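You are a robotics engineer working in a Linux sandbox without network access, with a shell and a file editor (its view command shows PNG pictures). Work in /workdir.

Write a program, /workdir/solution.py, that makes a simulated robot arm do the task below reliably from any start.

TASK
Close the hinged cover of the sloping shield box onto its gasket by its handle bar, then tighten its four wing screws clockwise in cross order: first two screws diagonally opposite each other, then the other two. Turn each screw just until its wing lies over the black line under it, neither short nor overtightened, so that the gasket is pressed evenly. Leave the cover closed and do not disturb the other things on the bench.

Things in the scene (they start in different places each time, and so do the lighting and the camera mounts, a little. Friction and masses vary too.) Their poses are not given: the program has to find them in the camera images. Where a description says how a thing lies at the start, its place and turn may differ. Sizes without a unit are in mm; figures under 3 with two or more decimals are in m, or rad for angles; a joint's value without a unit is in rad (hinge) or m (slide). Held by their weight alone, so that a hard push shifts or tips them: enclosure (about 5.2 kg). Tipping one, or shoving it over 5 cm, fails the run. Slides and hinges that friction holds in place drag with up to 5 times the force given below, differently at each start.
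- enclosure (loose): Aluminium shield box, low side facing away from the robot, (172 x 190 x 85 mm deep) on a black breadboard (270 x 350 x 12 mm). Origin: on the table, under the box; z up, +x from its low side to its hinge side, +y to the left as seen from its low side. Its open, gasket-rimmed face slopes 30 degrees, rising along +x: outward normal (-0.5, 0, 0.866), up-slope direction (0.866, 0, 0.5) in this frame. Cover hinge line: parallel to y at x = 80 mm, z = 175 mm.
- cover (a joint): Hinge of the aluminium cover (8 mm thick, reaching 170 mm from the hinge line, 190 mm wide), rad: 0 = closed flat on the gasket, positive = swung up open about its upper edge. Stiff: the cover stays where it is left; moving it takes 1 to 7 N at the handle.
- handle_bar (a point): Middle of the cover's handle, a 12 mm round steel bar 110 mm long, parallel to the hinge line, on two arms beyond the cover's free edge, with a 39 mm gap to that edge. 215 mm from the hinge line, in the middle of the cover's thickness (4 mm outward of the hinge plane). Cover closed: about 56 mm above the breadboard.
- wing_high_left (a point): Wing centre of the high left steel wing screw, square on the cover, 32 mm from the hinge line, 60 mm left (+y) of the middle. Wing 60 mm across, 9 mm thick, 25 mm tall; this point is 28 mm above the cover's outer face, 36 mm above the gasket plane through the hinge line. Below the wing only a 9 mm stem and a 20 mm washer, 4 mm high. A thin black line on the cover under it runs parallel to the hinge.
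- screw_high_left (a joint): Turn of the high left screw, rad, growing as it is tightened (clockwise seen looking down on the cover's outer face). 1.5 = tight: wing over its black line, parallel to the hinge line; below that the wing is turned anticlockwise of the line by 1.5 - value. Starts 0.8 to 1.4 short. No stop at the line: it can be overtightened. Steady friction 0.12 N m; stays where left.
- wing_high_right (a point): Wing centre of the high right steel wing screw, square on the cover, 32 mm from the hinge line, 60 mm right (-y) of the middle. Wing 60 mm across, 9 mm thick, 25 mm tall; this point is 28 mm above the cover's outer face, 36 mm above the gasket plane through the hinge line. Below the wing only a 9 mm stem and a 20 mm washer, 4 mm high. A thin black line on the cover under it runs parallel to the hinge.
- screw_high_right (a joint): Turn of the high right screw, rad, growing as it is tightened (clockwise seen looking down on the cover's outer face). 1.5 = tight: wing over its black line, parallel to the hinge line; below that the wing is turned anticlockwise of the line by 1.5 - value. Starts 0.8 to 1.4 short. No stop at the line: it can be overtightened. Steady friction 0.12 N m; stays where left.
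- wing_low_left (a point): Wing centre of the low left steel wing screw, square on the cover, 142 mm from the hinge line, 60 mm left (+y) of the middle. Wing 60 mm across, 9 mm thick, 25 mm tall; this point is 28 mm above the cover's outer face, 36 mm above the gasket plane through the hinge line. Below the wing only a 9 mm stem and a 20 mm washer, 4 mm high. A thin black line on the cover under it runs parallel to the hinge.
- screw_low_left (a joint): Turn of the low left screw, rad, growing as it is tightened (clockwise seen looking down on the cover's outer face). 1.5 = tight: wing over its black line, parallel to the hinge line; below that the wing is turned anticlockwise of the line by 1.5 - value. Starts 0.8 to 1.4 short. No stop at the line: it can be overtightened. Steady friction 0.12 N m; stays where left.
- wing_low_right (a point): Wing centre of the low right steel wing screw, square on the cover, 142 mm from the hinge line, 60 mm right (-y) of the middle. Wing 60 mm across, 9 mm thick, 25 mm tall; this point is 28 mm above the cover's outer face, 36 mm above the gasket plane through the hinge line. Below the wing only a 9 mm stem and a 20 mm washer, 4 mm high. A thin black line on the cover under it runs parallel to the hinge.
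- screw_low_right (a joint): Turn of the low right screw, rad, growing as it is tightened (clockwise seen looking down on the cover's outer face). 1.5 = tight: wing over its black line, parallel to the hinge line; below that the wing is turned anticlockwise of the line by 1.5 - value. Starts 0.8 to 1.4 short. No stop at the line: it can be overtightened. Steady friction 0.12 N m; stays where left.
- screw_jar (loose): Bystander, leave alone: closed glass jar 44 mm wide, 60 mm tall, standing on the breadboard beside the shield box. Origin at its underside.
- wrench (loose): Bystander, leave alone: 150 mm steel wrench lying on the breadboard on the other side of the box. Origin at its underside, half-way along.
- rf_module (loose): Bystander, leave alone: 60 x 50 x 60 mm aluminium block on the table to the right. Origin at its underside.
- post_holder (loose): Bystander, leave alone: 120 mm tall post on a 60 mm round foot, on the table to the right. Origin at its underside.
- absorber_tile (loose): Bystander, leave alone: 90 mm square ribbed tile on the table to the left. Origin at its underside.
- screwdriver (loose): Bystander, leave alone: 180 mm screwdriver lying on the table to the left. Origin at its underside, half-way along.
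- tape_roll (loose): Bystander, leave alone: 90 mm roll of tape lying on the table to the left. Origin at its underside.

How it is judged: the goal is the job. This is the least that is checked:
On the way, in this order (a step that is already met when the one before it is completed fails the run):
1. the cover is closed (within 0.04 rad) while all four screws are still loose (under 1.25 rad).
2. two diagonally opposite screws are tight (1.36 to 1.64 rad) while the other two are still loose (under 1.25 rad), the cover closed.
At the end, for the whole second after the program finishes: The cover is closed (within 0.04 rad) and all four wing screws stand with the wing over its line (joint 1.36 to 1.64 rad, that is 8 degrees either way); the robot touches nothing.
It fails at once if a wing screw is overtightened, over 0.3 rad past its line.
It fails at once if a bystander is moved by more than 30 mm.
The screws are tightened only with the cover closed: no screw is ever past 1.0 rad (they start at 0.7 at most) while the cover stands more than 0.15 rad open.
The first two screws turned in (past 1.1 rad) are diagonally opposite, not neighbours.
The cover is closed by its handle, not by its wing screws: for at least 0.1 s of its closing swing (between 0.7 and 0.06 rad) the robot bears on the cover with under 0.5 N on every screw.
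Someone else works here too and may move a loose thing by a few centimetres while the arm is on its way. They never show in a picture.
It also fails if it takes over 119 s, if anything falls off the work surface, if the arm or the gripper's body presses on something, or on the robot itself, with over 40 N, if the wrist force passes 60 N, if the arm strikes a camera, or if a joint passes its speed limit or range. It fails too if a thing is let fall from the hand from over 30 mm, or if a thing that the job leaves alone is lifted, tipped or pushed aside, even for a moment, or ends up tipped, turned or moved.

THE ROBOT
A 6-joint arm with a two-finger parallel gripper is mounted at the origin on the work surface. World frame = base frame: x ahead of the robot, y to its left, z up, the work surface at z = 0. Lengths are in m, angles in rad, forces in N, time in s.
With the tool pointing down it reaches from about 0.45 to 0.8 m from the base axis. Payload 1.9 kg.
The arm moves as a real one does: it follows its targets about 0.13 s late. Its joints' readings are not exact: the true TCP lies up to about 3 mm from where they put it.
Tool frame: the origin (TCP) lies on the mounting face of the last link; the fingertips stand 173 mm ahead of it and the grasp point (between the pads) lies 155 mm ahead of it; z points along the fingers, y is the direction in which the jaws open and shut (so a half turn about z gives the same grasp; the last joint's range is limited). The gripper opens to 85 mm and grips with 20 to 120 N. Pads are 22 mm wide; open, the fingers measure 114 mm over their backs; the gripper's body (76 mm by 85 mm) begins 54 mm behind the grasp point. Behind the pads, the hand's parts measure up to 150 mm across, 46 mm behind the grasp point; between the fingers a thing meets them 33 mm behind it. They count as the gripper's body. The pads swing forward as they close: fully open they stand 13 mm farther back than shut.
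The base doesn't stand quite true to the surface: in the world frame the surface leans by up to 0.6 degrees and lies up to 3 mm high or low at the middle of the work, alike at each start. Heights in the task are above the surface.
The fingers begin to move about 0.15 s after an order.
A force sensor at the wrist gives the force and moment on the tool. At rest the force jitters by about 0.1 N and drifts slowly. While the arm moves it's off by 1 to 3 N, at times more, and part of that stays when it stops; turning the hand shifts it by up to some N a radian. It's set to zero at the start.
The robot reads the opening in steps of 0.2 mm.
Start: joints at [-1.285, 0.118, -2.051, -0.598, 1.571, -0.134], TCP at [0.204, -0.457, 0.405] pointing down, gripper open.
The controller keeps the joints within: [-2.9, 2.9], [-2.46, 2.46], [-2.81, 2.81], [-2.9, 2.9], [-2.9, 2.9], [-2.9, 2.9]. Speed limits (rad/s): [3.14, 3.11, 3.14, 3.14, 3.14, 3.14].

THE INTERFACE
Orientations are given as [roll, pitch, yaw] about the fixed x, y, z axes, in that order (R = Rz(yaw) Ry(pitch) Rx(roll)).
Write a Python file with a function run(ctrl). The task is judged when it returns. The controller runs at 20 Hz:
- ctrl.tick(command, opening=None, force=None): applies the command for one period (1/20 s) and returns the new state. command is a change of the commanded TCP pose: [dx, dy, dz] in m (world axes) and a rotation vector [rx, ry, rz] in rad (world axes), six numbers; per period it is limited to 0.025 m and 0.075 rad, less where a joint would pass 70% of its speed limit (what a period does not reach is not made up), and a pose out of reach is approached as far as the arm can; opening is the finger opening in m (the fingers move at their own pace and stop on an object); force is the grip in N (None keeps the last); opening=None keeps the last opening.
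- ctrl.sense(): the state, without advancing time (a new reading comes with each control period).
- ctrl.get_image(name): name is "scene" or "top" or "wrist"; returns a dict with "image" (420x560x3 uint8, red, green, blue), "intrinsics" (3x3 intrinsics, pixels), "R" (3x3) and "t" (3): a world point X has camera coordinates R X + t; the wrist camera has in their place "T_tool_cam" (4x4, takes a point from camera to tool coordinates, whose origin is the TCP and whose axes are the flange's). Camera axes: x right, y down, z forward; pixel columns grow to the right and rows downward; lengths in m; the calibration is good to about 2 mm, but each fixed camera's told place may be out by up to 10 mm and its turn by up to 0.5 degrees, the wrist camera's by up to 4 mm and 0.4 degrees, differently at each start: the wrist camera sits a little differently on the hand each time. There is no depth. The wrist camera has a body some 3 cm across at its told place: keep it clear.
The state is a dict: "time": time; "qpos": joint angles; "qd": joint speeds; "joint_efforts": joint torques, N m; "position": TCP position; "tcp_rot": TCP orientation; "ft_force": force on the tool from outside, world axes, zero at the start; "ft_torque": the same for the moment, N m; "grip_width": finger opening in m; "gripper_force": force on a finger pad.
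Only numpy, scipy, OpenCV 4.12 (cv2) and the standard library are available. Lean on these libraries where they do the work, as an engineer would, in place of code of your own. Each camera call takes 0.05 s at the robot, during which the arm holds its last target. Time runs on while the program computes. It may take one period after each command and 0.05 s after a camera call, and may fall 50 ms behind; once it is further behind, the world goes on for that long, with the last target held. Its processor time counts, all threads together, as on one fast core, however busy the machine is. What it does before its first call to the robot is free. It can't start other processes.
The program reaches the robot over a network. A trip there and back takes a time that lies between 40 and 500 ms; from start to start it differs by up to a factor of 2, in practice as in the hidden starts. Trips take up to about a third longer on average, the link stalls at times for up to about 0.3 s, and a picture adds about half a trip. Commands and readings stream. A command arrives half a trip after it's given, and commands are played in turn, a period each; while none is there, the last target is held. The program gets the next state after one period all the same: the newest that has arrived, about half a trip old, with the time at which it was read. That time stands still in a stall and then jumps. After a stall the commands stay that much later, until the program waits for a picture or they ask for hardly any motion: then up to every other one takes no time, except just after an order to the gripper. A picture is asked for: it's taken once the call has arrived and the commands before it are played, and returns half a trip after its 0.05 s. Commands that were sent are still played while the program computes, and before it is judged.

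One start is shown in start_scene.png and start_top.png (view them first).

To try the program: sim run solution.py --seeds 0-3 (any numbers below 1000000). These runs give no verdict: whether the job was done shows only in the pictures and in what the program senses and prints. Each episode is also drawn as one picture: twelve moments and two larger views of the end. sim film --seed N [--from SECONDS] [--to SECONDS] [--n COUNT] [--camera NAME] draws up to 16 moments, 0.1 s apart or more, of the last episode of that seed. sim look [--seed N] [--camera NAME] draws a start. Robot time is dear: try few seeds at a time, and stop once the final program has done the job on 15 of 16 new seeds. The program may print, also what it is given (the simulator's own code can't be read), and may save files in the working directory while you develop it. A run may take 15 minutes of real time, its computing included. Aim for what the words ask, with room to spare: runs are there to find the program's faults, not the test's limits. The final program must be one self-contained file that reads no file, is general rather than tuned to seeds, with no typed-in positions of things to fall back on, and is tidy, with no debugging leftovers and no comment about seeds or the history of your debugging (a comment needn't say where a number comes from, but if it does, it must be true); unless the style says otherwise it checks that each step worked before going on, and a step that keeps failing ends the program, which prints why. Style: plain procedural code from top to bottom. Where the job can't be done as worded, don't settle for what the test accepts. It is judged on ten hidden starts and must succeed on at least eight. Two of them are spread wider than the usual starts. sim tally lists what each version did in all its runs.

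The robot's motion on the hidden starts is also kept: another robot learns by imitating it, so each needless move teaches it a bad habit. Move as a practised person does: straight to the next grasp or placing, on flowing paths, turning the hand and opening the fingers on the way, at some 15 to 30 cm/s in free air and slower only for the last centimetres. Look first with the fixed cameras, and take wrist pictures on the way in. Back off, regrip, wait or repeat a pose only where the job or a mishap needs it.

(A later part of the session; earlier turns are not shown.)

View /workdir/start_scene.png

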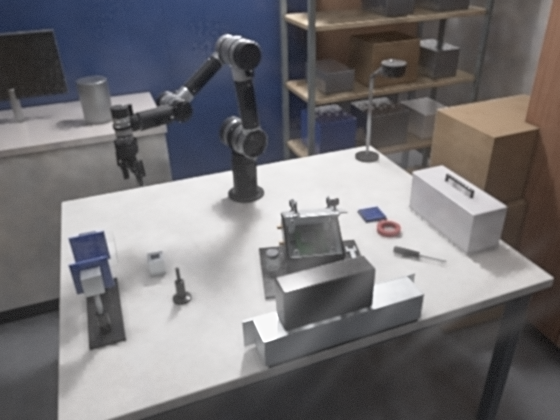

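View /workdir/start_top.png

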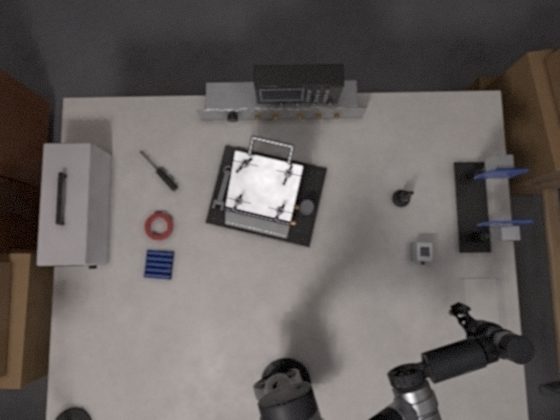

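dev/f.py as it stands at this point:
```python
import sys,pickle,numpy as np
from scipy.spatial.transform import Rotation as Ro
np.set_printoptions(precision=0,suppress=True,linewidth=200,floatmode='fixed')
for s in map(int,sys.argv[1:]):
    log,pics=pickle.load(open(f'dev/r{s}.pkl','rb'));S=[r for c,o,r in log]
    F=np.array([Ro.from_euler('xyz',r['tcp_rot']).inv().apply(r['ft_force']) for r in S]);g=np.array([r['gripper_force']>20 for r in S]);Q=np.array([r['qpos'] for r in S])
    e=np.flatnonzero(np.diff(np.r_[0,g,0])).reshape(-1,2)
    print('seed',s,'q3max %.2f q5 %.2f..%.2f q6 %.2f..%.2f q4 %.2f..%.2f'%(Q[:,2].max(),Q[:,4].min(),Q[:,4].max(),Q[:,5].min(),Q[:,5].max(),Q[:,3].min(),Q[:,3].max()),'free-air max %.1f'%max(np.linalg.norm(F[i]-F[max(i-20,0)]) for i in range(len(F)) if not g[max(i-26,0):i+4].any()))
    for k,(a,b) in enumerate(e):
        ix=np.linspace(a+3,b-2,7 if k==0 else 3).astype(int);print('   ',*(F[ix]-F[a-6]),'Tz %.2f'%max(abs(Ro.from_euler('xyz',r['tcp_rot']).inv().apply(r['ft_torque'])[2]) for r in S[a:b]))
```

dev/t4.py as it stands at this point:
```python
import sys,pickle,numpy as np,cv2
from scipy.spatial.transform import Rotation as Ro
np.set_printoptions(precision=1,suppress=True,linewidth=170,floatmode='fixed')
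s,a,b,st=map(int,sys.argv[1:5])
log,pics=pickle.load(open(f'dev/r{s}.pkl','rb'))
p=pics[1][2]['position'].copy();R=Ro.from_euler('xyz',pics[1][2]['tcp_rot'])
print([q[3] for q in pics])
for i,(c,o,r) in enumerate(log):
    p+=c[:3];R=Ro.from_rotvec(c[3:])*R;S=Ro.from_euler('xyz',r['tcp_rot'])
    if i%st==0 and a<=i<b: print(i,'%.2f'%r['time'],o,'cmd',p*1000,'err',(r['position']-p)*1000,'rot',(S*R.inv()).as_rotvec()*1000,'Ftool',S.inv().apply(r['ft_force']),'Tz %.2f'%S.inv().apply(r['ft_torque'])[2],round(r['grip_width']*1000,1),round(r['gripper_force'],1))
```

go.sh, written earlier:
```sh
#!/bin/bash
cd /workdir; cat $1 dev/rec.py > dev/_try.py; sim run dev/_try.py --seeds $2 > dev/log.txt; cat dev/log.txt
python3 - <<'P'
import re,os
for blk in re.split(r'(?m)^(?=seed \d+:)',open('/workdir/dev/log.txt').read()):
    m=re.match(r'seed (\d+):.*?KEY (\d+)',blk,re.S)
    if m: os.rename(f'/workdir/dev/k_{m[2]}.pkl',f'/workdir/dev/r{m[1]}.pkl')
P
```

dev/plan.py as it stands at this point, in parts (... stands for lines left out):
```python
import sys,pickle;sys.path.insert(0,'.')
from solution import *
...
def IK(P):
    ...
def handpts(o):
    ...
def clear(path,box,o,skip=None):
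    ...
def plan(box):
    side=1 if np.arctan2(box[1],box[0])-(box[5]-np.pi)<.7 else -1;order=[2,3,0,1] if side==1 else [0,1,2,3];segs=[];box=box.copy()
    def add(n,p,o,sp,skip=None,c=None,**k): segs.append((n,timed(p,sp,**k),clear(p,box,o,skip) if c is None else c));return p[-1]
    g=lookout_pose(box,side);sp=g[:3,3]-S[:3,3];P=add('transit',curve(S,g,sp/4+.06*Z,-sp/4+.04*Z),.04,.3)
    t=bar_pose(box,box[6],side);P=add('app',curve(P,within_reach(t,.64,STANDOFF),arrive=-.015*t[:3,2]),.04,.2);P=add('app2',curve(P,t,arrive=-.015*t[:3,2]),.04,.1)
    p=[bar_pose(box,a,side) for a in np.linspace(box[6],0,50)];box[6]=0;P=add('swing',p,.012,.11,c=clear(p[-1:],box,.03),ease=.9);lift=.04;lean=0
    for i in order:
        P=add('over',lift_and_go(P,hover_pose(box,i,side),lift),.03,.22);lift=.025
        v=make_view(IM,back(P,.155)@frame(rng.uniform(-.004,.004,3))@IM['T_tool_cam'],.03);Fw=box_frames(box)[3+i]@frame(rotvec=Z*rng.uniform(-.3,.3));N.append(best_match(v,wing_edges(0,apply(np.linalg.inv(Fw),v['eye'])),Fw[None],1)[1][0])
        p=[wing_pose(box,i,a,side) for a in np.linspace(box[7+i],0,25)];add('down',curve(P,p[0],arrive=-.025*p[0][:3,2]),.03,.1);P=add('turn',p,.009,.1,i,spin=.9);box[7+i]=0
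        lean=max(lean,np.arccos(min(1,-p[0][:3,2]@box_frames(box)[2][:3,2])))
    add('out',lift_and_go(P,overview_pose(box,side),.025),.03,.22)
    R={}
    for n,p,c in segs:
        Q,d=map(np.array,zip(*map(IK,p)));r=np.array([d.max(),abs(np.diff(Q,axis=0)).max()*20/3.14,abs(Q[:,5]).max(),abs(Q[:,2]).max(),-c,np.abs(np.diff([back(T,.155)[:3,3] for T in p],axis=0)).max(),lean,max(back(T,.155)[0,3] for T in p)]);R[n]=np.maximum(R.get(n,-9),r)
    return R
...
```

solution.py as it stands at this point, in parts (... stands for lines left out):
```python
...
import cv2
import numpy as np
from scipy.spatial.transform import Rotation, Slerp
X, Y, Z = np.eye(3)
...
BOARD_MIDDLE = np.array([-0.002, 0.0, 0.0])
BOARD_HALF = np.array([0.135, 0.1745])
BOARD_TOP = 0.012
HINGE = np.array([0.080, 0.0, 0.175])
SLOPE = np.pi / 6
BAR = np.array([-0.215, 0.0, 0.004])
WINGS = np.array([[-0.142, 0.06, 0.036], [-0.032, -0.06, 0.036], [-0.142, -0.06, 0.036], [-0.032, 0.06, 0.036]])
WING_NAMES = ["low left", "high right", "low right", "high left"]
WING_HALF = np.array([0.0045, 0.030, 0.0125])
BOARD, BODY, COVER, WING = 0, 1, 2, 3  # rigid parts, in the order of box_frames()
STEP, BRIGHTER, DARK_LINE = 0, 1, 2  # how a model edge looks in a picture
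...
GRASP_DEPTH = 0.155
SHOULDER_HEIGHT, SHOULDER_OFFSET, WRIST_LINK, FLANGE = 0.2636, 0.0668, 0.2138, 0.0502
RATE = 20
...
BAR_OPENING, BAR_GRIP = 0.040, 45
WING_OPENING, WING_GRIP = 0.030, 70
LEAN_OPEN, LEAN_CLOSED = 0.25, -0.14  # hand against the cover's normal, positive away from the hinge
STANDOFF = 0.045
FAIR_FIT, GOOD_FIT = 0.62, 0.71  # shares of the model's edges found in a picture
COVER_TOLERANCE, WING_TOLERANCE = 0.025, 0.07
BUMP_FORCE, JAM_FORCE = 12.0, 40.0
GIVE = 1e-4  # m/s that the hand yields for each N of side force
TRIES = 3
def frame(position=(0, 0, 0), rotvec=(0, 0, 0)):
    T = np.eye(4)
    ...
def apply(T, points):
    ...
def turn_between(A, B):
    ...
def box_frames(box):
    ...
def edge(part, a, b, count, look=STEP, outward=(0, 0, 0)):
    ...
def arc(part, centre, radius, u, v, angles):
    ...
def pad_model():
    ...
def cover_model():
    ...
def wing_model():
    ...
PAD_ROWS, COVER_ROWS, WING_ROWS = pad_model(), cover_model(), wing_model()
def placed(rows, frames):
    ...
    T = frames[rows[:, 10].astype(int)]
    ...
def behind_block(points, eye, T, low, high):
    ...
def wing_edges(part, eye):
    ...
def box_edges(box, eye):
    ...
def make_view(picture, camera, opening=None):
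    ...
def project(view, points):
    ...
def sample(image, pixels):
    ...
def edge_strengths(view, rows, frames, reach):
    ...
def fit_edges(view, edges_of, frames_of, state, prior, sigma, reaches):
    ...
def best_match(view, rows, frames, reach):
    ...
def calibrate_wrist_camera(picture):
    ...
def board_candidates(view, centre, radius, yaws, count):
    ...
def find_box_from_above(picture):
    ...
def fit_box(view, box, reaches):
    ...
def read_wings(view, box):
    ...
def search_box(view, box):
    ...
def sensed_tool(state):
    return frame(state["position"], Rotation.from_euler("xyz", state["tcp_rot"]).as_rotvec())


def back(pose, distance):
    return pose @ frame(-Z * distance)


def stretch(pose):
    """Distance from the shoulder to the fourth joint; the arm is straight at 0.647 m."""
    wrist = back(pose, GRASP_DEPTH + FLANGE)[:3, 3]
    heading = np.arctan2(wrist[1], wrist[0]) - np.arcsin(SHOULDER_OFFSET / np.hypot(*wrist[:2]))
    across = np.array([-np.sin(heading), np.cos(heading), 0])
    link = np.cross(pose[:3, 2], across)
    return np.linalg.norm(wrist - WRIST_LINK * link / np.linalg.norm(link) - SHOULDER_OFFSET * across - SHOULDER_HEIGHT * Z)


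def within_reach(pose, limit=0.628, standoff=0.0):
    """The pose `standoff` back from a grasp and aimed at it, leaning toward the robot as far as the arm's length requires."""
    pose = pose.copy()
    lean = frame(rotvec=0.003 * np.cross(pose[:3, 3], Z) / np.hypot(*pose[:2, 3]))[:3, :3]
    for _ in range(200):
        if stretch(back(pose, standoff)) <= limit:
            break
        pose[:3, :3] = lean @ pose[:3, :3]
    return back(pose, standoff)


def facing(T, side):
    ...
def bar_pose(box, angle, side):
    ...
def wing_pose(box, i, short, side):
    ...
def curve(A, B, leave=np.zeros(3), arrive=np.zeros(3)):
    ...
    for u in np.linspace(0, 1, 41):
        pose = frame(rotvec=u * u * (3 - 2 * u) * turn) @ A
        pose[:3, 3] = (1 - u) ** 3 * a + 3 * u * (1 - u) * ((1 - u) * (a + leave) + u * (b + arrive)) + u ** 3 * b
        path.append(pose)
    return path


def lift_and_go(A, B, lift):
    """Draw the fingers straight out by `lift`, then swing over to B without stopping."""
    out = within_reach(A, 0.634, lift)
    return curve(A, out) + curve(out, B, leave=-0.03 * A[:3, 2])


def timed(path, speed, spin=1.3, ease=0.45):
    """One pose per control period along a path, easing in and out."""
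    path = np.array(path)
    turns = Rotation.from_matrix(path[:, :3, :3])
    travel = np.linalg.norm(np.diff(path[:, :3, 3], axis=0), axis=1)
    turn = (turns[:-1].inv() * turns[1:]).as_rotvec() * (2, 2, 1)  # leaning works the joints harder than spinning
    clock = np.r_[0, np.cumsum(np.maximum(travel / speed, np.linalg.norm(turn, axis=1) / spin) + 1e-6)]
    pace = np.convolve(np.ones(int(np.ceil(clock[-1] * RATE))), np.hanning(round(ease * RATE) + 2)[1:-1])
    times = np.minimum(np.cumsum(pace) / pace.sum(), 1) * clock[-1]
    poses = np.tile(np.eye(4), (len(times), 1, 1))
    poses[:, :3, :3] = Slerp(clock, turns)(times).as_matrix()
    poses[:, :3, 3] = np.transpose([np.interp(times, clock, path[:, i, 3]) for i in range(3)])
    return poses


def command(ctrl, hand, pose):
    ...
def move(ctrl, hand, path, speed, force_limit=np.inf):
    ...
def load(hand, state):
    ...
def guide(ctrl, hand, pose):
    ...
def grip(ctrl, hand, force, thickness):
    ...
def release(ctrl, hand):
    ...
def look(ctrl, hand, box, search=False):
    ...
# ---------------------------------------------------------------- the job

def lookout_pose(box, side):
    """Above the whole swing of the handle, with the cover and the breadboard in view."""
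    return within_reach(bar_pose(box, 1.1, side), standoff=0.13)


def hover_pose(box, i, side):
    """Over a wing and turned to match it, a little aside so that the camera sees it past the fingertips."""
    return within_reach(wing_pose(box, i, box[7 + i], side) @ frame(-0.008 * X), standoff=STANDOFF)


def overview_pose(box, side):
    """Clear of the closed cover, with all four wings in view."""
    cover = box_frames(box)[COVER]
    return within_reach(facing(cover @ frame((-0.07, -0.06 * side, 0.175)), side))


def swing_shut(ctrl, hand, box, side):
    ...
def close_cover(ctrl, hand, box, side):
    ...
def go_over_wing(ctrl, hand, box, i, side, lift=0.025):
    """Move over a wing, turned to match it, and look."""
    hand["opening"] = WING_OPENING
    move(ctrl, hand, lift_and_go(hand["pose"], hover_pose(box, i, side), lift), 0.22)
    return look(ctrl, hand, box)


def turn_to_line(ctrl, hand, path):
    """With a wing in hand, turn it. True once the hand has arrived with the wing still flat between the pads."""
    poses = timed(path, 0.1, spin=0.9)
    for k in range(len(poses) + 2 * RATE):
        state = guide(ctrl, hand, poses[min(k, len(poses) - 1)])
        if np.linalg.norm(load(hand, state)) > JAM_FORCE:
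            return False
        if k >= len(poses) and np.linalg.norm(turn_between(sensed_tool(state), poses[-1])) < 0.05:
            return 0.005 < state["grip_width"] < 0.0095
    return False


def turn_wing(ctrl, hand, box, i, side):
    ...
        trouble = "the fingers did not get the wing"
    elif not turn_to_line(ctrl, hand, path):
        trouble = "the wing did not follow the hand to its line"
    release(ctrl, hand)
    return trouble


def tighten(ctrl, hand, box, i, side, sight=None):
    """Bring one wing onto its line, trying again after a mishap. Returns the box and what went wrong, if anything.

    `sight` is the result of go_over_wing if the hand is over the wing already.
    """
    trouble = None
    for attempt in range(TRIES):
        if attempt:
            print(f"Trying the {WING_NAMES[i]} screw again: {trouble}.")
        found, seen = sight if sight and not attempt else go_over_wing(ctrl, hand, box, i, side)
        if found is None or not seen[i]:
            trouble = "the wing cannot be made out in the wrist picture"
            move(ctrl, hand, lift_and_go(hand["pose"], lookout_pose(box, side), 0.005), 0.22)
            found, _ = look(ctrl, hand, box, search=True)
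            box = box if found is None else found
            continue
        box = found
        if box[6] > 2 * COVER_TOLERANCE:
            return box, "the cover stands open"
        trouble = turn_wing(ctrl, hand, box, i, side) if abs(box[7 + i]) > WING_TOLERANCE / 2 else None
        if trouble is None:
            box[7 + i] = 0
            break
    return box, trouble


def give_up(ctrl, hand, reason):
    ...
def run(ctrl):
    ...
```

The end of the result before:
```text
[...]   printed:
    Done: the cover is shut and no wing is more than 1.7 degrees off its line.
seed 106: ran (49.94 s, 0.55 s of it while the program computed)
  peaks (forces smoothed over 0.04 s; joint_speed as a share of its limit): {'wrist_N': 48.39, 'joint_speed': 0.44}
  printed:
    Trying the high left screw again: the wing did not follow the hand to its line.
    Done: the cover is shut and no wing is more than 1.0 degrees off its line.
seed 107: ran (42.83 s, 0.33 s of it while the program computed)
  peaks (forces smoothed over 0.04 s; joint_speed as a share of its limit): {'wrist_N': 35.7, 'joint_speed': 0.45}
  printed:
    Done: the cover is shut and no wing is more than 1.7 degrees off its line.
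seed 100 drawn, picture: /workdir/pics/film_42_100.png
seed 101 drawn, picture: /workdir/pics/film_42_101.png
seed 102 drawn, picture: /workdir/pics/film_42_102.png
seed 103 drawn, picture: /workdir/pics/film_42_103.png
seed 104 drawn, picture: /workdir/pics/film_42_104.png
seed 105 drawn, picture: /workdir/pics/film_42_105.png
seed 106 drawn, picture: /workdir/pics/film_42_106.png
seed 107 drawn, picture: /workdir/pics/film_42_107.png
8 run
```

```bash
cd /workdir; dev/go.sh solution.py 104,106 | grep -v drawn; python3 dev/f.py 104 106; cat > dev/t8.py <<'E'
import sys,pickle;sys.path.insert(0,'.')
from solution import *
np.set_printoptions(precision=1,suppress=True,linewidth=190,floatmode='fixed')
for s in map(int,sys.argv[1:]):
    log,pics=pickle.load(open(f'dev/r{s}.pkl','rb'));cam=calibrate_wrist_camera(pics[1][1]);box=find_box_from_above(pics[0][1]);print(s,'cam',(cam-pics[1][1]['T_tool_cam'])[:3,3]*1e3)
    for k,(nm,im,st,i) in enumerate(pics[2:-1]):
        v=make_view(im,sensed_tool(st)@cam,st['grip_width'])
        if k==2: box[6]=0
        box,q,seen=read_wings(v,search_box(v,box) if k==0 else fit_box(v,box,(12,8,5,3))[0]);print(i,box[:7]*1e3,box[7:].round(2).tolist(),round(q,2),seen*1,apply(box_frames(box)[2],WINGS[3])*1e3)
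    F=np.array([np.linalg.norm(r['ft_force']) for c,o,r in log]);F[:pics[4][3]]=0;m=F.argmax()
    P=back(sensed_tool(pics[1][2]),0)
    for j,(c,o,r) in enumerate(log):
        P[:3,3]+=c[:3];P[:3,:3]=frame(rotvec=c[3:])[:3,:3]@P[:3,:3];T=sensed_tool(r)
        if m-50<j<m+8 and j%2: print(j,'%.2f'%r['time'],o,'cmdG',back(P,-.155)[:3,3]*1e3,'G',back(T,-.155)[:3,3]*1e3,'F',r['ft_force']@T[:3,:3],'Tz %.2f q6 %.2f w %.1f'%((r['ft_torque']@T[:3,:3])[2],r['qpos'][5],r['grip_width']*1e3))
E
python3 dev/t8.py 104 106
```

```text
seed 104: ran (49.5 s, 0.42 s of it while the program computed)
  peaks (forces smoothed over 0.04 s; joint_speed as a share of its limit): {'wrist_N': 47.67, 'joint_speed': 0.42}
  printed:
    Trying the high left screw again: the wing did not follow the hand to its line.
    Done: the cover is shut and no wing is more than 0.9 degrees off its line.
    KEY 02275600
seed 106: ran (50.05 s, 0.38 s of it while the program computed)
  peaks (forces smoothed over 0.04 s; joint_speed as a share of its limit): {'wrist_N': 51.14, 'joint_speed': 0.44}
  printed:
    Trying the high left screw again: the wing did not follow the hand to its line.
    Done: the cover is shut and no wing is more than 1.1 degrees off its line.
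    KEY 29959337
2 run
seed 104 q3max -0.94 q5 1.42..1.82 q6 -0.13..2.05 q4 -0.84..0.47 free-air max 4.0
    [ 0.  0. -0.] [-2. -1. -3.] [ 5.  0. -5.] [ 7. -0. -3.] [ 6. -0. -3.] [ 1. -0. -4.] [ 12.  20. -26.] Tz 0.11
    [-1.  1. -1.] [ 0.  5. -5.] [ 4.  3. -3.] Tz 0.55
    [-0.  5. -6.] [-5. 18. -9.] [  5.  37. -24.] Tz 0.29
    [ 3.  8. -4.] [ 4.  9. -4.] [ 3.  5. -4.] Tz 0.18
    [2. 1. 0.] [ 4. 13. -3.] [ 5.  4. -3.] Tz 0.36
    [ 1. -3. -0.] [ 0. -3. -1.] [-3. -4. -3.] Tz 0.55
seed 106 q3max -0.72 q5 1.27..1.84 q6 -0.13..2.10 q4 -1.18..0.54 free-air max 3.9
    [ 1.  1. -1.] [ 3.  2. -3.] [ 6.  7. -4.] [10. 12. -6.] [ 9. 10. -7.] [ 4.  3. -7.] [ 11.  25. -28.] Tz 0.10
    [ 2.  4. -3.] [ 7. 10. -3.] [ 5. -6. -3.] Tz 0.50
    [-1. -0. -3.] [ -8.  15. -13.] [  9.  35. -27.] Tz 0.25
    [ 3.  4. -3.] [ 5.  5. -4.] [ 7.  7. -7.] Tz 0.18
    [ 3. -0.  3.] [ 2. 15. -3.] [ 4.  5. -2.] Tz 0.64
    [ 2.  9. -4.] [ 7.  1. -3.] [ 7. -6. -3.] Tz 0.16
104 cam [0.8 1.2 2.4]
53 [ 548.4    0.7    3.7   -2.6   -3.5 2519.2 1058.8] [1.16, 0.97, 1.1, 0.95] 0.85 [1 1 0 1] [455.1  -6.2 225.7]
75 [ 548.1    0.6    4.1   -2.3   -5.3 2520.5 1056.9] [1.16, 0.95, 1.1, 0.95] 0.9 [1 0 0 0] [454.5  -6.5 225.9]
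273 [ 545.0    0.1    1.8   -4.5    7.3 2522.2    6.1] [1.15, 0.95, 1.02, 0.88] 0.81 [1 0 1 1] [483.5 -27.9 192.9]
388 [ 545.5   -3.9    1.8   -5.4    6.2 2520.1   -2.1] [1.15, 0.95, 0.01, 0.95] 0.89 [1 0 1 1] [483.9 -31.7 192.4]
487 [ 547.2   -2.4    3.1   -5.0    4.7 2521.8   -0.2] [1.15, 0.96, 0.01, 0.14] 0.85 [1 0 1 1] [485.3 -30.4 193.7]
589 [ 546.7   -3.8    0.3  -11.1    4.1 2519.0    2.8] [1.16, 0.96, 0.02, 0.14] 0.84 [1 0 1 0] [484.6 -30.4 191.2]
709 [ 545.1   -1.0    2.3   -7.1    7.4 2521.3    1.2] [1.16, 0.96, 0.01, 0.0] 0.83 [0 1 1 1] [483.7 -28.5 193.2]
819 [ 546.6   -3.2    2.6  -14.3   -3.1 2516.7  -10.2] [0.01, 0.02, 0.02, 0.01] 0.87 [1 1 1 1] [483.2 -29.2 192.5]
397 23.74 0.03 cmdG [492.4 -35.9 211.6] G [501.8 -34.4 238.0] F [ 0.1 -0.0  0.4] Tz -0.00 q6 1.00 w 30.0
399 23.83 0.03 cmdG [489.0 -34.8 203.6] G [501.8 -34.5 237.6] F [0.0 0.2 0.3] Tz -0.01 q6 1.00 w 30.0
401 23.93 0.03 cmdG [486.5 -33.5 197.9] G [501.3 -34.9 236.2] F [-0.3  0.3 -0.2] Tz -0.01 q6 1.00 w 30.0
403 24.02 0.03 cmdG [485.3 -32.7 195.4] G [500.3 -35.5 233.3] F [0.3 0.0 0.2] Tz -0.01 q6 0.98 w 30.0
405 24.13 0.03 cmdG [485.1 -32.6 195.0] G [497.6 -36.3 225.9] F [ 0.2 -0.1  0.0] Tz -0.01 q6 0.96 w 30.0
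407 24.23 0.0 cmdG [485.1 -32.6 195.0] G [494.2 -36.3 217.6] F [-0.4 -0.1  0.2] Tz -0.01 q6 0.95 w 30.0
409 24.32 0.0 cmdG [485.1 -32.6 195.0] G [491.0 -35.7 210.0] F [0.1 0.4 0.6] Tz -0.01 q6 0.93 w 30.0
411 24.40 0.0 cmdG [485.1 -32.6 195.0] G [488.5 -35.0 204.4] F [-0.3 -0.2  1.1] Tz -0.01 q6 0.93 w 30.0
413 24.49 0.0 cmdG [485.1 -32.6 195.0] G [486.2 -34.4 199.3] F [-0.0 -0.1  0.8] Tz -0.00 q6 0.93 w 30.0
415 24.62 0.0 cmdG [485.1 -32.6 195.0] G [485.1 -34.0 196.2] F [ 0.1 -0.3  0.4] Tz -0.00 q6 0.93 w 30.0
417 24.69 0.0 cmdG [485.1 -32.6 195.0] G [485.1 -34.0 195.9] F [ 0.2 -0.1  0.1] Tz -0.01 q6 0.93 w 30.0
419 24.82 0.0 cmdG [485.1 -32.6 195.0] G [485.2 -34.1 195.7] F [ 0.2 -0.0  0.3] Tz -0.01 q6 0.93 w 17.9
421 24.93 0.0 cmdG [485.1 -32.6 195.0] G [485.6 -33.8 195.5] F [-0.1  5.4 -4.3] Tz 0.12 q6 0.93 w 7.8
423 24.99 0.0 cmdG [485.1 -32.6 195.0] G [485.6 -33.8 195.5] F [-0.2  4.8 -5.7] Tz 0.12 q6 0.93 w 7.8
425 25.12 0.0 cmdG [485.1 -32.6 195.0] G [485.6 -33.8 195.5] F [-0.1  4.9 -5.5] Tz 0.12 q6 0.93 w 7.8
427 25.23 0.0 cmdG [485.1 -32.6 195.0] G [485.6 -33.8 195.4] F [-0.1  4.8 -5.5] Tz 0.11 q6 0.93 w 7.8
429 25.27 0.0 cmdG [485.0 -32.6 195.0] G [485.6 -33.8 195.5] F [-0.1  4.9 -5.5] Tz 0.12 q6 0.93 w 7.8
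431 25.43 0.0 cmdG [485.0 -32.6 195.0] G [485.6 -33.8 195.5] F [-0.1  4.7 -5.5] Tz 0.11 q6 0.93 w 7.8
433 25.52 0.0 cmdG [485.0 -32.6 195.0] G [485.6 -33.8 195.5] F [-0.2  4.8 -5.5] Tz 0.12 q6 0.93 w 7.8
435 25.62 0.0 cmdG [485.0 -32.6 195.0] G [485.5 -33.8 195.5] F [-0.1  5.7 -5.7] Tz -0.17 q6 0.93 w 7.8
437 25.73 0.0 cmdG [485.0 -32.6 195.0] G [485.5 -33.9 195.5] F [-2.5 10.6 -6.9] Tz -0.20 q6 0.97 w 7.8
439 25.82 0.0 cmdG [484.9 -32.6 195.1] G [485.5 -33.9 195.5] F [-5.1 17.3 -8.5] Tz -0.21 q6 1.03 w 7.8
441 25.94 0.0 cmdG [484.7 -32.5 195.2] G [485.3 -34.0 195.5] F [ -6.2  27.1 -14.2] Tz -0.26 q6 1.13 w 7.8
443 26.04 0.0 cmdG [484.5 -32.5 195.3] G [485.2 -34.0 195.5] F [ -5.4  30.3 -21.2] Tz -0.26 q6 1.21 w 7.8
445 26.14 0.03 cmdG [484.4 -32.5 195.4] G [485.2 -34.0 195.6] F [ -3.9  34.2 -26.0] Tz -0.28 q6 1.30 w 7.8
447 26.24 0.03 cmdG [484.4 -32.5 195.4] G [485.2 -34.0 195.6] F [ -2.3  36.7 -27.4] Tz -0.29 q6 1.38 w 7.8
449 26.34 0.03 cmdG [484.4 -32.5 195.4] G [485.3 -34.0 195.8] F [ -1.2  35.8 -26.6] Tz -0.27 q6 1.47 w 7.8
451 26.42 0.03 cmdG [484.4 -32.5 195.4] G [485.2 -34.0 195.9] F [  1.1  37.8 -26.7] Tz -0.28 q6 1.54 w 7.8
453 26.52 0.03 cmdG [484.4 -32.5 195.4] G [485.2 -33.9 196.0] F [  3.8  37.5 -24.6] Tz -0.28 q6 1.62 w 7.8
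106 cam [-1.4 -0.3  2.4]
52 [ 580.6  -42.3    3.9   -7.5  -10.3 2424.1 1323.1] [1.28, 1.2, 1.1, 1.32] 0.84 [1 1 0 1] [476.0 -30.9 225.8]
72 [ 579.5  -41.7    3.5   -3.1  -10.7 2427.3 1326.6] [1.28, 1.19, 1.1, 1.32] 0.93 [1 0 0 0] [474.5 -31.6 225.4]
261 [ 574.8  -40.9    1.0   -0.7    5.3 2424.1    3.5] [1.29, 1.19, 1.21, 1.32] 0.9 [1 0 1 1] [510.4 -63.4 191.7]
386 [ 575.8  -44.9    1.7   -4.2    3.2 2424.1    1.8] [1.28, 1.2, 0.01, 1.32] 0.83 [1 1 1 1] [511.1 -66.7 192.3]
489 [ 576.4  -43.4    3.5   -2.4    0.4 2426.7    4.2] [1.28, 1.2, 0.01, 0.28] 0.85 [1 1 1 1] [511.2 -65.8 193.9]
600 [ 575.7  -45.4    1.0   -4.1    4.8 2421.0    4.5] [1.29, 1.2, 0.03, 0.28] 0.83 [1 0 1 0] [511.2 -67.0 191.8]
723 [ 575.1  -41.9    2.4   -0.8    4.2 2423.0   -2.1] [1.28, 1.21, 0.02, 0.0] 0.79 [0 1 1 1] [510.6 -64.4 192.8]
835 [ 575.3  -45.2    1.2  -11.0    0.0 2421.6   -0.2] [0.02, 0.01, 0.02, 0.01] 0.82 [1 1 1 1] [509.9 -65.6 191.6]
399 23.89 0.03 cmdG [512.8 -68.2 196.3] G [524.3 -73.7 232.9] F [ 0.1  0.7 -1.5] Tz -0.02 q6 0.59 w 30.0
401 24.00 0.03 cmdG [512.2 -67.7 194.9] G [522.4 -73.6 225.6] F [-0.4 -0.2 -1.3] Tz -0.00 q6 0.59 w 30.0
403 24.10 0.0 cmdG [512.2 -67.7 194.9] G [519.6 -72.8 216.6] F [ 0.2  0.3 -0.4] Tz -0.03 q6 0.59 w 30.0
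405 24.19 0.0 cmdG [512.2 -67.7 194.9] G [516.7 -71.8 208.4] F [ 0.2  0.7 -0.5] Tz -0.01 q6 0.59 w 30.0
407 24.28 0.0 cmdG [512.2 -67.7 194.9] G [514.0 -70.8 201.6] F [ 0.4  0.2 -1.0] Tz -0.01 q6 0.59 w 30.0
409 24.38 0.0 cmdG [512.2 -67.7 194.9] G [512.3 -70.2 197.4] F [-0.0  0.8 -0.7] Tz -0.01 q6 0.59 w 30.0
411 24.50 0.0 cmdG [512.2 -67.7 194.9] G [512.1 -70.1 196.2] F [ 0.1  0.6 -0.7] Tz -0.01 q6 0.59 w 30.0
413 24.58 0.0 cmdG [512.2 -67.7 194.9] G [512.3 -69.9 196.2] F [-0.2  0.6 -0.9] Tz -0.02 q6 0.59 w 26.5
415 24.68 0.0 cmdG [512.2 -67.7 194.9] G [512.4 -69.2 196.1] F [ 1.0 -1.2 -1.0] Tz 0.01 q6 0.59 w 11.8
417 24.79 0.0 cmdG [512.2 -67.7 194.9] G [513.0 -68.6 196.2] F [-0.7  0.6 -3.2] Tz 0.18 q6 0.59 w 7.8
419 24.89 0.0 cmdG [512.2 -67.7 194.9] G [513.0 -68.6 196.2] F [-0.8  0.6 -3.5] Tz 0.18 q6 0.59 w 7.8
421 24.98 0.0 cmdG [512.2 -67.7 194.9] G [513.0 -68.6 196.2] F [ 0.6  1.9 -4.4] Tz 0.17 q6 0.59 w 7.8
423 25.07 0.0 cmdG [512.2 -67.7 194.9] G [513.1 -68.6 196.2] F [-1.2  3.2 -8.5] Tz 0.18 q6 0.59 w 7.8
425 25.17 0.0 cmdG [512.2 -67.7 194.9] G [513.0 -68.6 196.1] F [-1.3  3.1 -8.5] Tz 0.16 q6 0.59 w 7.8
427 25.27 0.0 cmdG [512.2 -67.7 194.9] G [513.0 -68.6 196.1] F [-1.0  3.4 -8.6] Tz 0.04 q6 0.59 w 7.8
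429 25.34 0.0 cmdG [512.2 -67.7 194.9] G [513.1 -68.6 196.2] F [-0.9  3.9 -8.8] Tz -0.22 q6 0.60 w 7.8
431 25.44 0.0 cmdG [512.2 -67.7 194.9] G [513.0 -68.6 196.1] F [-2.0  4.9 -9.2] Tz -0.22 q6 0.63 w 7.8
433 25.52 0.0 cmdG [512.2 -67.7 194.9] G [513.0 -68.7 196.1] F [ -3.7   6.8 -10.4] Tz -0.23 q6 0.68 w 7.8
435 25.70 0.0 cmdG [512.1 -67.7 194.9] G [512.8 -68.8 196.1] F [ -7.7  14.6 -13.0] Tz -0.25 q6 0.83 w 7.8
437 25.79 0.0 cmdG [512.0 -67.7 194.9] G [512.7 -68.9 196.1] F [ -8.6  17.0 -15.6] Tz -0.23 q6 0.91 w 7.8
439 25.88 0.0 cmdG [511.9 -67.6 195.0] G [512.6 -68.9 196.1] F [ -7.8  20.8 -17.7] Tz -0.24 q6 0.98 w 7.8
441 25.98 0.0 cmdG [511.7 -67.6 195.1] G [512.5 -69.0 196.1] F [ -7.3  25.5 -21.7] Tz -0.25 q6 1.07 w 7.8
443 26.08 0.0 cmdG [511.5 -67.6 195.2] G [512.4 -69.0 196.1] F [ -6.4  30.3 -26.2] Tz -0.25 q6 1.16 w 7.8
445 26.18 0.03 cmdG [511.4 -67.5 195.3] G [512.3 -69.0 196.1] F [ -5.1  34.3 -29.8] Tz -0.24 q6 1.24 w 7.8
447 26.28 0.03 cmdG [511.4 -67.5 195.3] G [512.2 -69.0 196.1] F [ -2.2  39.8 -34.0] Tz -0.25 q6 1.34 w 7.8
449 26.37 0.03 cmdG [511.4 -67.5 195.3] G [512.1 -69.0 196.2] F [  0.4  38.0 -31.1] Tz -0.24 q6 1.41 w 7.8
451 26.50 0.03 cmdG [511.4 -67.5 195.3] G [511.9 -68.9 196.3] F [  5.4  38.0 -29.5] Tz -0.23 q6 1.53 w 7.8
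453 26.59 0.03 cmdG [511.4 -67.5 195.3] G [511.8 -68.9 196.4] F [  8.5  36.4 -28.1] Tz -0.21 q6 1.60 w 7.8
```

```bash
cd /workdir; cat > dev/t9.py <<'E'
import sys,pickle;sys.path.insert(0,'.')
from solution import *
np.set_printoptions(precision=1,suppress=True,linewidth=190,floatmode='fixed')
A=[]
for s in map(int,sys.argv[1:]):
    log,pics=pickle.load(open(f'dev/r{s}.pkl','rb'));S=[r for c,o,r in log];P=sensed_tool(pics[1][2]);C=[]
    for c,o,r in log: P[:3,3]+=c[:3];P[:3,:3]=frame(rotvec=c[3:])[:3,:3]@P[:3,:3];C.append(back(P,-.155))
    g=np.array([r['gripper_force']>55 for r in S]);Q=np.array([r['qpos'] for r in S])
    for a,b in np.flatnonzero(np.diff(np.r_[0,g,0])).reshape(-1,2):
        if Q[b-1,5]-Q[a,5]<.5: continue
        pk=max((p for p in pics if p[3]<a),key=lambda p:p[3]);i=pk[3];T=back(sensed_tool(S[a]),-.155);tan=np.array([-np.sin(Q[a,0]),np.cos(Q[a,0]),0])
        def lastdir(j):
            k=j
            while abs(Q[j,0]-Q[k,0])<.002: k-=1
            return np.sign(Q[j,0]-Q[k,0])
        e=(T-C[a])[:3,3]*1e3;eh=(back(sensed_tool(pk[2]),-.155)-C[i-1])[:3,3]*1e3
        j=a+np.argmax(Q[a:b,5]-Q[a,5]>.4);F=lambda k:S[k]['ft_force']@sensed_tool(S[k])[:3,:3]
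        d0,d1=lastdir(i),lastdir(a);dF=(F(j)-F(a+2))[1]
        A.append([dF,e@T[:3,0],(d1-d0)/2*(tan@T[:3,0]),d1*(tan@T[:3,0]),1,e@tan,d1,eh@tan,d0])
        print(s,'dFy %5.1f ex %4.1f  tan err hover %4.1f grasp %4.1f dirs %2d %2d travel %5.1f tan.x %4.1f'%(dF,e@T[:3,0],eh@tan,e@tan,d0,d1,(Q[a,0]-Q[i,0])*550,tan@T[:3,0]),'err tool',e@T[:3,:3])
A=np.array(A);np.set_printoptions(precision=2)
for cols in([4],[1,4],[1,2,4],[1,2,3,4]):
    x=np.linalg.lstsq(A[:,cols],A[:,0],rcond=None)[0];print(cols,x,np.std(A[:,0]-A[:,cols]@x))
print(np.polyfit(A[:,6],A[:,5],1),np.polyfit(A[:,8],A[:,7],1))
E
python3 dev/t9.py 9 10 11 12 13 14 15 16 104 106
```

```text
9 dFy   6.0 ex  0.0  tan err hover -1.5 grasp -0.3 dirs  1  1 travel   7.2 tan.x -0.5 err tool [ 0.0  0.2 -0.6]
9 dFy  16.3 ex  0.8  tan err hover  0.7 grasp -0.8 dirs -1  1 travel   0.9 tan.x -0.8 err tool [ 0.8  0.2 -1.0]
9 dFy  11.7 ex  0.7  tan err hover  1.2 grasp -0.7 dirs -1  1 travel   3.0 tan.x -0.8 err tool [ 0.7  0.2 -0.9]
9 dFy   6.5 ex -0.0  tan err hover -0.7 grasp -0.1 dirs  1  1 travel   7.3 tan.x -0.8 err tool [-0.0 -0.1 -0.8]
10 dFy  -8.2 ex  0.1  tan err hover  1.2 grasp -0.1 dirs -1  1 travel   4.8 tan.x  0.9 err tool [ 0.1  0.1 -0.9]
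10 dFy  -9.8 ex  0.4  tan err hover -0.6 grasp  0.1 dirs  1  1 travel  11.8 tan.x  0.9 err tool [ 0.4 -0.1 -0.9]
10 dFy  -4.9 ex  0.2  tan err hover  1.7 grasp  0.1 dirs -1  1 travel   8.7 tan.x  0.8 err tool [ 0.2  0.3 -0.8]
10 dFy  -4.2 ex  0.5  tan err hover  0.9 grasp  0.5 dirs -1  1 travel   8.7 tan.x  0.6 err tool [ 0.5  0.5 -0.9]
11 dFy   9.0 ex  0.4  tan err hover  0.1 grasp  0.0 dirs -1  1 travel  15.1 tan.x  0.8 err tool [ 0.4  0.2 -1.1]
11 dFy  17.1 ex  0.5  tan err hover -0.8 grasp  0.0 dirs  1  1 travel  17.1 tan.x  0.9 err tool [ 0.5  0.0 -0.8]
11 dFy  -7.9 ex  0.4  tan err hover  0.8 grasp -0.0 dirs -1  1 travel  13.8 tan.x  0.9 err tool [ 0.4  0.0 -1.0]
11 dFy  13.6 ex  0.6  tan err hover -0.3 grasp  0.1 dirs  1  1 travel  21.0 tan.x  0.9 err tool [ 0.6 -0.1 -1.0]
12 dFy   2.6 ex  0.3  tan err hover  1.7 grasp  0.2 dirs -1  1 travel   6.4 tan.x  0.6 err tool [ 0.3  0.3 -0.9]
12 dFy   2.9 ex  0.4  tan err hover -0.7 grasp  0.0 dirs  1  1 travel  11.3 tan.x  0.9 err tool [ 0.4 -0.2 -0.9]
12 dFy  -7.8 ex -0.1  tan err hover  1.2 grasp -0.3 dirs -1  1 travel   8.3 tan.x  0.9 err tool [-0.1  0.2 -0.9]
12 dFy  -5.1 ex  0.3  tan err hover  2.3 grasp  0.2 dirs -1  1 travel   9.2 tan.x  0.7 err tool [ 0.3  0.3 -1.0]
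13 dFy  10.2 ex  0.6  tan err hover  0.6 grasp  0.4 dirs -1  1 travel   7.1 tan.x  0.6 err tool [ 0.6  0.4 -1.1]
13 dFy  -6.5 ex  0.5  tan err hover  0.0 grasp  0.1 dirs -1  1 travel  11.9 tan.x  0.9 err tool [ 0.5 -0.1 -0.9]
13 dFy  -2.2 ex  0.1  tan err hover  1.6 grasp -0.2 dirs -1  1 travel   9.8 tan.x  0.9 err tool [ 0.1 -0.0 -0.9]
13 dFy -10.4 ex  0.5  tan err hover  1.2 grasp -0.1 dirs -1  1 travel  11.0 tan.x  0.9 err tool [ 0.5 -0.1 -1.9]
14 dFy   5.9 ex  0.0  tan err hover -0.2 grasp -0.0 dirs  1  1 travel   1.5 tan.x -0.4 err tool [ 0.0  0.1 -1.0]
14 dFy   7.5 ex -0.0  tan err hover  0.7 grasp  0.5 dirs -1 -1 travel  -7.6 tan.x -0.3 err tool [-0.0 -0.4 -0.8]
14 dFy  -0.0 ex  0.1  tan err hover -1.2 grasp -0.3 dirs  1  1 travel   0.0 tan.x -0.4 err tool [ 0.1  0.5 -1.5]
14 dFy  -8.8 ex -0.1  tan err hover -0.9 grasp -0.4 dirs  1  1 travel   0.4 tan.x -0.6 err tool [-0.1  0.5 -1.0]
15 dFy  -0.6 ex  0.5  tan err hover  0.5 grasp  0.0 dirs -1  1 travel  16.3 tan.x  0.9 err tool [ 0.5  0.3 -1.2]
15 dFy  -2.3 ex  0.5  tan err hover -0.5 grasp  0.1 dirs  1  1 travel  17.5 tan.x  0.9 err tool [ 0.5 -0.0 -0.8]
15 dFy  -9.7 ex  0.6  tan err hover  0.8 grasp  0.1 dirs -1  1 travel  15.7 tan.x  0.9 err tool [ 0.6  0.1 -0.9]
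15 dFy  16.4 ex  0.5  tan err hover -0.3 grasp  0.1 dirs  1  1 travel  23.1 tan.x  0.9 err tool [ 0.5  0.1 -0.9]
16 dFy   7.3 ex  0.1  tan err hover -0.7 grasp -0.4 dirs  1  1 travel   4.8 tan.x -0.4 err tool [ 0.1  0.3 -0.6]
16 dFy  13.1 ex  0.1  tan err hover  0.7 grasp  0.5 dirs -1 -1 travel  -1.4 tan.x -0.3 err tool [ 0.1 -0.6 -1.0]
16 dFy  16.5 ex  1.0  tan err hover  0.4 grasp -1.0 dirs -1  1 travel   1.6 tan.x -0.7 err tool [ 1.0  0.5 -0.6]
16 dFy  10.5 ex  0.1  tan err hover -0.4 grasp -0.3 dirs  1  1 travel   4.0 tan.x -0.8 err tool [ 0.1  0.2 -0.9]
104 dFy   4.1 ex -0.0  tan err hover -0.4 grasp -0.2 dirs  1  1 travel   4.0 tan.x -0.8 err tool [-0.0  0.1 -0.7]
104 dFy  34.2 ex  1.0  tan err hover  0.5 grasp -1.1 dirs -1 -1 travel  -4.7 tan.x -0.8 err tool [ 1.0  0.2 -1.0]
104 dFy  10.3 ex  1.3  tan err hover  0.5 grasp -1.3 dirs -1 -1 travel  -0.2 tan.x -0.6 err tool [ 1.3  0.6 -0.2]
104 dFy  -0.0 ex -0.1  tan err hover -0.7 grasp -0.1 dirs  1  1 travel   4.9 tan.x -0.9 err tool [-0.1 -0.1 -0.8]
106 dFy   4.1 ex  0.1  tan err hover -0.5 grasp -0.3 dirs  1  1 travel   3.2 tan.x -0.7 err tool [ 0.1  0.2 -0.7]
106 dFy  22.2 ex  0.4  tan err hover  0.3 grasp -0.6 dirs -1  1 travel   0.4 tan.x -0.5 err tool [ 0.4  0.0 -1.8]
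106 dFy  13.8 ex  1.2  tan err hover  0.8 grasp -1.0 dirs -1 -1 travel  -0.6 tan.x -0.5 err tool [1.2 0.5 0.2]
106 dFy  -7.2 ex -0.1  tan err hover -0.5 grasp -0.3 dirs  1  1 travel   6.0 tan.x -0.7 err tool [-0.1  0.2 -0.9]
[4] [4.15] 10.213274402563766
[1, 4] [12.76 -0.36] 9.18280914698197
[1, 2, 4] [  9.82 -11.75   3.18] 7.249630449861926
[1, 2, 3, 4] [  8.14 -13.69   1.75   3.78] 7.215499006267062
[ 0.17 -0.30] [-0.77  0.12]
```

```bash
cd /workdir; python3 dev/t4.py 106 196 232 2 | cut -c1-60,85-170; python3 - <<'E'
s=open('solution.py').read()
def rep(a,b,n=1):
    global s
    assert s.count(a)==n,a
    s=s.replace(a,b)
a=s.index('def stretch');b=s.index('def within_reach')
s=s[:a]+'''def wrist_and_across(pose):
    """The wrist's centre, and the level direction in which the base joint carries it."""
    wrist = back(pose, GRASP_DEPTH + FLANGE)[:3, 3]
    heading = np.arctan2(wrist[1], wrist[0]) - np.arcsin(SHOULDER_OFFSET / np.hypot(*wrist[:2]))
    return wrist, np.array([-np.sin(heading), np.cos(heading), 0])


def stretch(pose):
    """Distance from the shoulder to the fourth joint; the arm is straight at 0.647 m."""
    wrist, across = wrist_and_across(pose)
    link = np.cross(pose[:3, 2], across)
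    return np.linalg.norm(wrist - WRIST_LINK * link / np.linalg.norm(link) - SHOULDER_OFFSET * across - SHOULDER_HEIGHT * Z)


'''+s[b:]
a=s.index('def hover_pose');b=s.index('def overview_pose')
s=s[:a]+'''def approach_poses(box, i, side):
    """Two poses on the way down to a wing; the picture is taken from the second.

    The base joint has about a millimetre of play. The way down slants enough to keep that joint turning
    in one direction, so that the play is the same at the grasp as in the picture.
    """
    grasp = wing_pose(box, i, box[7 + i], side)
    wrist, across = wrist_and_across(grasp)
    poses = [within_reach(grasp, standoff=height) for height in (STANDOFF + 0.015, STANDOFF)]
    offsets = np.array([(wrist_and_across(pose)[0] - wrist) @ across for pose in poses])
    wanted = np.sign(offsets[1]) * np.maximum(abs(offsets), (0.015, 0.009))
    return [frame(shift * across) @ pose for shift, pose in zip(wanted - offsets, poses)]


'''+s[b:]
rep('''    move(ctrl, hand, lift_and_go(hand["pose"], hover_pose(box, i, side), lift), 0.22)
''','''    entry, hover = approach_poses(box, i, side)
    path = lift_and_go(hand["pose"], entry, lift, arrive=entry[:3, 3] - hover[:3, 3])
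    move(ctrl, hand, path + curve(entry, hover), 0.22)
''')
rep("def lift_and_go(A, B, lift):","def lift_and_go(A, B, lift, arrive=np.zeros(3)):")
rep("curve(out, B, leave=-0.03 * A[:3, 2])","curve(out, B, -0.03 * A[:3, 2], arrive)")
a=s.index('def turn_to_line');b=s.index('def tighten')
s=s[:a]+'''def turn_to_line(ctrl, hand, box, i, side):
    """With a wing in hand, turn it, more slowly if it pushes the hand aside. True if it followed to its line."""
    short, pace = box[7 + i], 0.0
    for _ in range(8 * RATE):
        push = np.linalg.norm(load(hand, ctrl.sense()))
        if push > JAM_FORCE:
            return False
        pace += np.clip(np.interp(push, (10, 22), (0.8, 0.1)) - pace, -0.25, 0.12)
        short -= np.sign(short) * min(pace / RATE, np.sqrt(6 * abs(short)) / RATE, abs(short))
        state = guide(ctrl, hand, wing_pose(box, i, short, side))
        if short == 0 and np.linalg.norm(turn_between(sensed_tool(state), hand["pose"])) < 0.05:
            return 0.005 < state["grip_width"] < 0.0095
    return False


def turn_wing(ctrl, hand, box, i, side):
    """From over a wing, take it and turn it onto its line. Returns what went wrong, if anything."""
    if not move(ctrl, hand, curve(hand["pose"], wing_pose(box, i, box[7 + i], side)), 0.1, BUMP_FORCE):
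        return "the hand met something on its way to the wing"
    trouble = None
    if not grip(ctrl, hand, WING_GRIP, 0.009):
        trouble = "the fingers did not get the wing"
    elif not turn_to_line(ctrl, hand, box, i, side):
        trouble = "the wing did not follow the hand to its line"
    release(ctrl, hand)
    return trouble


'''+s[b:]
rep("def timed(path, speed, spin=1.3, ease=0.45):","def timed(path, speed, ease=0.45):")
rep("np.linalg.norm(turn, axis=1) / spin)","np.linalg.norm(turn, axis=1) / SPIN)")
rep("RATE = 20\n","RATE = 20  # control periods a second\nSPIN = 1.3  # rad/s in free air\n")
open('solution.py','w').write(s)
s=open('dev/plan.py').read()
s=s.replace("P=add('over',lift_and_go(P,hover_pose(box,i,side),lift),.03,.22)","e,h=approach_poses(box,i,side);P=add('over',lift_and_go(P,e,lift,e[:3,3]-h[:3,3])+curve(e,h),.03,.22)").replace(",arrive=-.025*p[0][:3,2]","").replace(",spin=.9","")
open('dev/plan.py','w').write(s)
E
python3 dev/plan.py
```

```text
[0, 0, 52, 72, 261, 386, 489, 600, 723, 835, 835]
196 12.46 0.0 cmd [ 700.0 -149.5  222.9] err [ 1.2 -2.2  2.0tool [ 4.6  2.5 -5.4] Tz 0.05 10.3 44.4
198 12.56 0.0 cmd [ 699.9 -149.4  222.6] err [ 1.3 -2.2  2.1tool [ 4.3  2.6 -5.7] Tz 0.06 10.3 44.4
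200 12.66 0.0 cmd [ 699.7 -149.3  222.3] err [ 1.3 -2.3  2.1tool [ 4.0  2.2 -5.8] Tz 0.06 10.3 44.4
202 12.74 0.0 cmd [ 699.6 -149.2  222.0] err [ 1.3 -2.3  2.2tool [ 3.2  1.8 -5.8] Tz 0.06 10.3 44.4
204 12.82 0.0 cmd [ 699.5 -149.1  221.8] err [ 1.3 -2.4  2.2tool [ 2.9  1.5 -5.8] Tz 0.05 10.3 44.4
206 12.94 0.0 cmd [ 699.4 -149.0  221.5] err [ 1.2 -2.4  2.2tool [ 2.5  1.7 -5.9] Tz 0.05 10.3 44.4
208 13.02 0.0 cmd [ 699.2 -148.9  221.2] err [ 1.2 -2.4  2.2tool [ 2.2  1.5 -5.9] Tz 0.05 10.3 44.4
210 13.13 0.0 cmd [ 699.1 -148.8  220.9] err [ 1.2 -2.5  2.3tool [ 1.9  1.7 -6.1] Tz 0.05 10.3 44.4
212 13.18 0.0 cmd [ 699.0 -148.7  220.7] err [ 1.3 -2.6  2.5tool [ 1.7  1.7 -6.2] Tz 0.05 10.3 44.4
214 13.33 0.0 cmd [ 698.9 -148.6  220.4] err [ 1.4 -2.7  2.8tool [  5.9   9.5 -13.2] Tz 0.07 10.3 44.9
216 13.46 0.03 cmd [ 698.9 -148.6  220.4] err [ 1.3 -2.7  2.Ftool [  7.4  14.1 -18.0] Tz 0.08 10.3 45.5
218 13.56 0.03 cmd [ 698.9 -148.6  220.4] err [ 1.3 -2.7  2.Ftool [  8.7  17.9 -21.6] Tz 0.08 10.3 45.9
220 13.66 0.03 cmd [ 698.9 -148.6  220.4] err [ 1.2 -2.6  2.Ftool [ 10.1  21.8 -25.0] Tz 0.10 10.3 46.3
222 13.74 0.03 cmd [ 698.9 -148.6  220.4] err [ 1.2 -2.6  2.Ftool [ 10.5  23.0 -26.0] Tz 0.08 10.3 46.4
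224 13.86 0.03 cmd [ 698.9 -148.6  220.4] err [ 1.1 -2.6  2.Ftool [ 10.5  23.3 -26.8] Tz 0.09 10.3 46.5
226 13.96 0.03 cmd [ 698.9 -148.6  220.4] err [ 1.0 -2.5  2.Ftool [-0.8 -2.1 -0.2] Tz 0.04 16.2 0.0
228 14.06 0.03 cmd [ 699.2 -148.8  221.5] err [ 0.1 -2.0 -0.Ftool [-0.5 -2.0 -0.4] Tz 0.04 29.5 0.0
230 14.16 0.03 cmd [ 701.0 -150.4  227.7] err [-2.0 -0.3 -6.Ftool [-0.3 -2.0 -0.6] Tz 0.04 30.0 0.0
(array([-1.285,  0.118, -2.049, -0.597,  1.571,  0.134]), np.float64(0.3410863045585862))
min rows [25 27 27 27 27 27 28 28]
usual stretch speed q6 q3 -clear step lean xmax
   transit [ 0.556  0.539  2.12   2.158 -0.052  0.014  0.047  0.626] [ 0.528 -0.125  2.231  0.879]
   app [ 0.556  0.547  2.138  2.236 -0.038  0.011  0.047  0.706] [ 0.619 -0.009  3.142  1.268]
   app2 [ 0.543  0.118  2.134  2.238 -0.01   0.004  0.047  0.713] [0.512 0.109 1.747 1.333]
   swing [ 0.632  0.275  2.107  2.234 -0.006  0.007  0.047  0.788] [ 0.619 -0.009  3.142  1.268]
   over [ 0.642  0.545  2.576  2.294 -0.006  0.011  0.047  0.803] [ 0.618 -0.094  2.805  0.974]
   down [ 0.64   0.21   2.57   2.301 -0.005  0.005  0.047  0.778] [0.6   0.015 3.049 0.934]
   turn [ 0.64   0.414  2.557  2.301 -0.012  0.     0.047  0.77 ] [ 0.619 -0.009  3.142  1.268]
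   out [ 0.628  0.517  2.091  2.301 -0.01   0.009  0.047  0.744] [ 0.549 -0.137  3.013  1.327]
min rows [25 26 27 27 27 27 27 27]
wide stretch speed q6 q3 -clear step lean xmax
   transit [ 0.622  0.572  2.111  2.181 -0.044  0.015  0.182  0.655] [ 0.474 -0.141  2.242  1.138]
   app [ 0.622  0.523  2.118  2.386 -0.036  0.011  0.182  0.752] [0.505 0.215 3.297 1.383]
   app2 [ 0.622  0.142  2.114  2.387 -0.01   0.004  0.182  0.755] [0.469 0.037 2.305 1.491]
   swing [ 0.64   0.327  2.092  2.425 -0.003  0.007  0.182  0.806] [0.625 0.294 3.475 0.727]
   over [ 0.642  0.598  2.571  2.586 -0.003  0.011  0.182  0.81 ] [0.625 0.294 3.475 0.727]
   down [ 0.64   0.21   2.565  2.586 -0.004  0.005  0.182  0.791] [0.639 0.188 3.302 0.913]
   turn [ 0.64   0.414  2.552  2.585 -0.01   0.     0.182  0.787] [ 0.525 -0.194  2.669  1.062]
   out [ 0.642  0.607  2.084  2.525 -0.01   0.01   0.182  0.755] [0.631 0.269 3.415 1.136]
```

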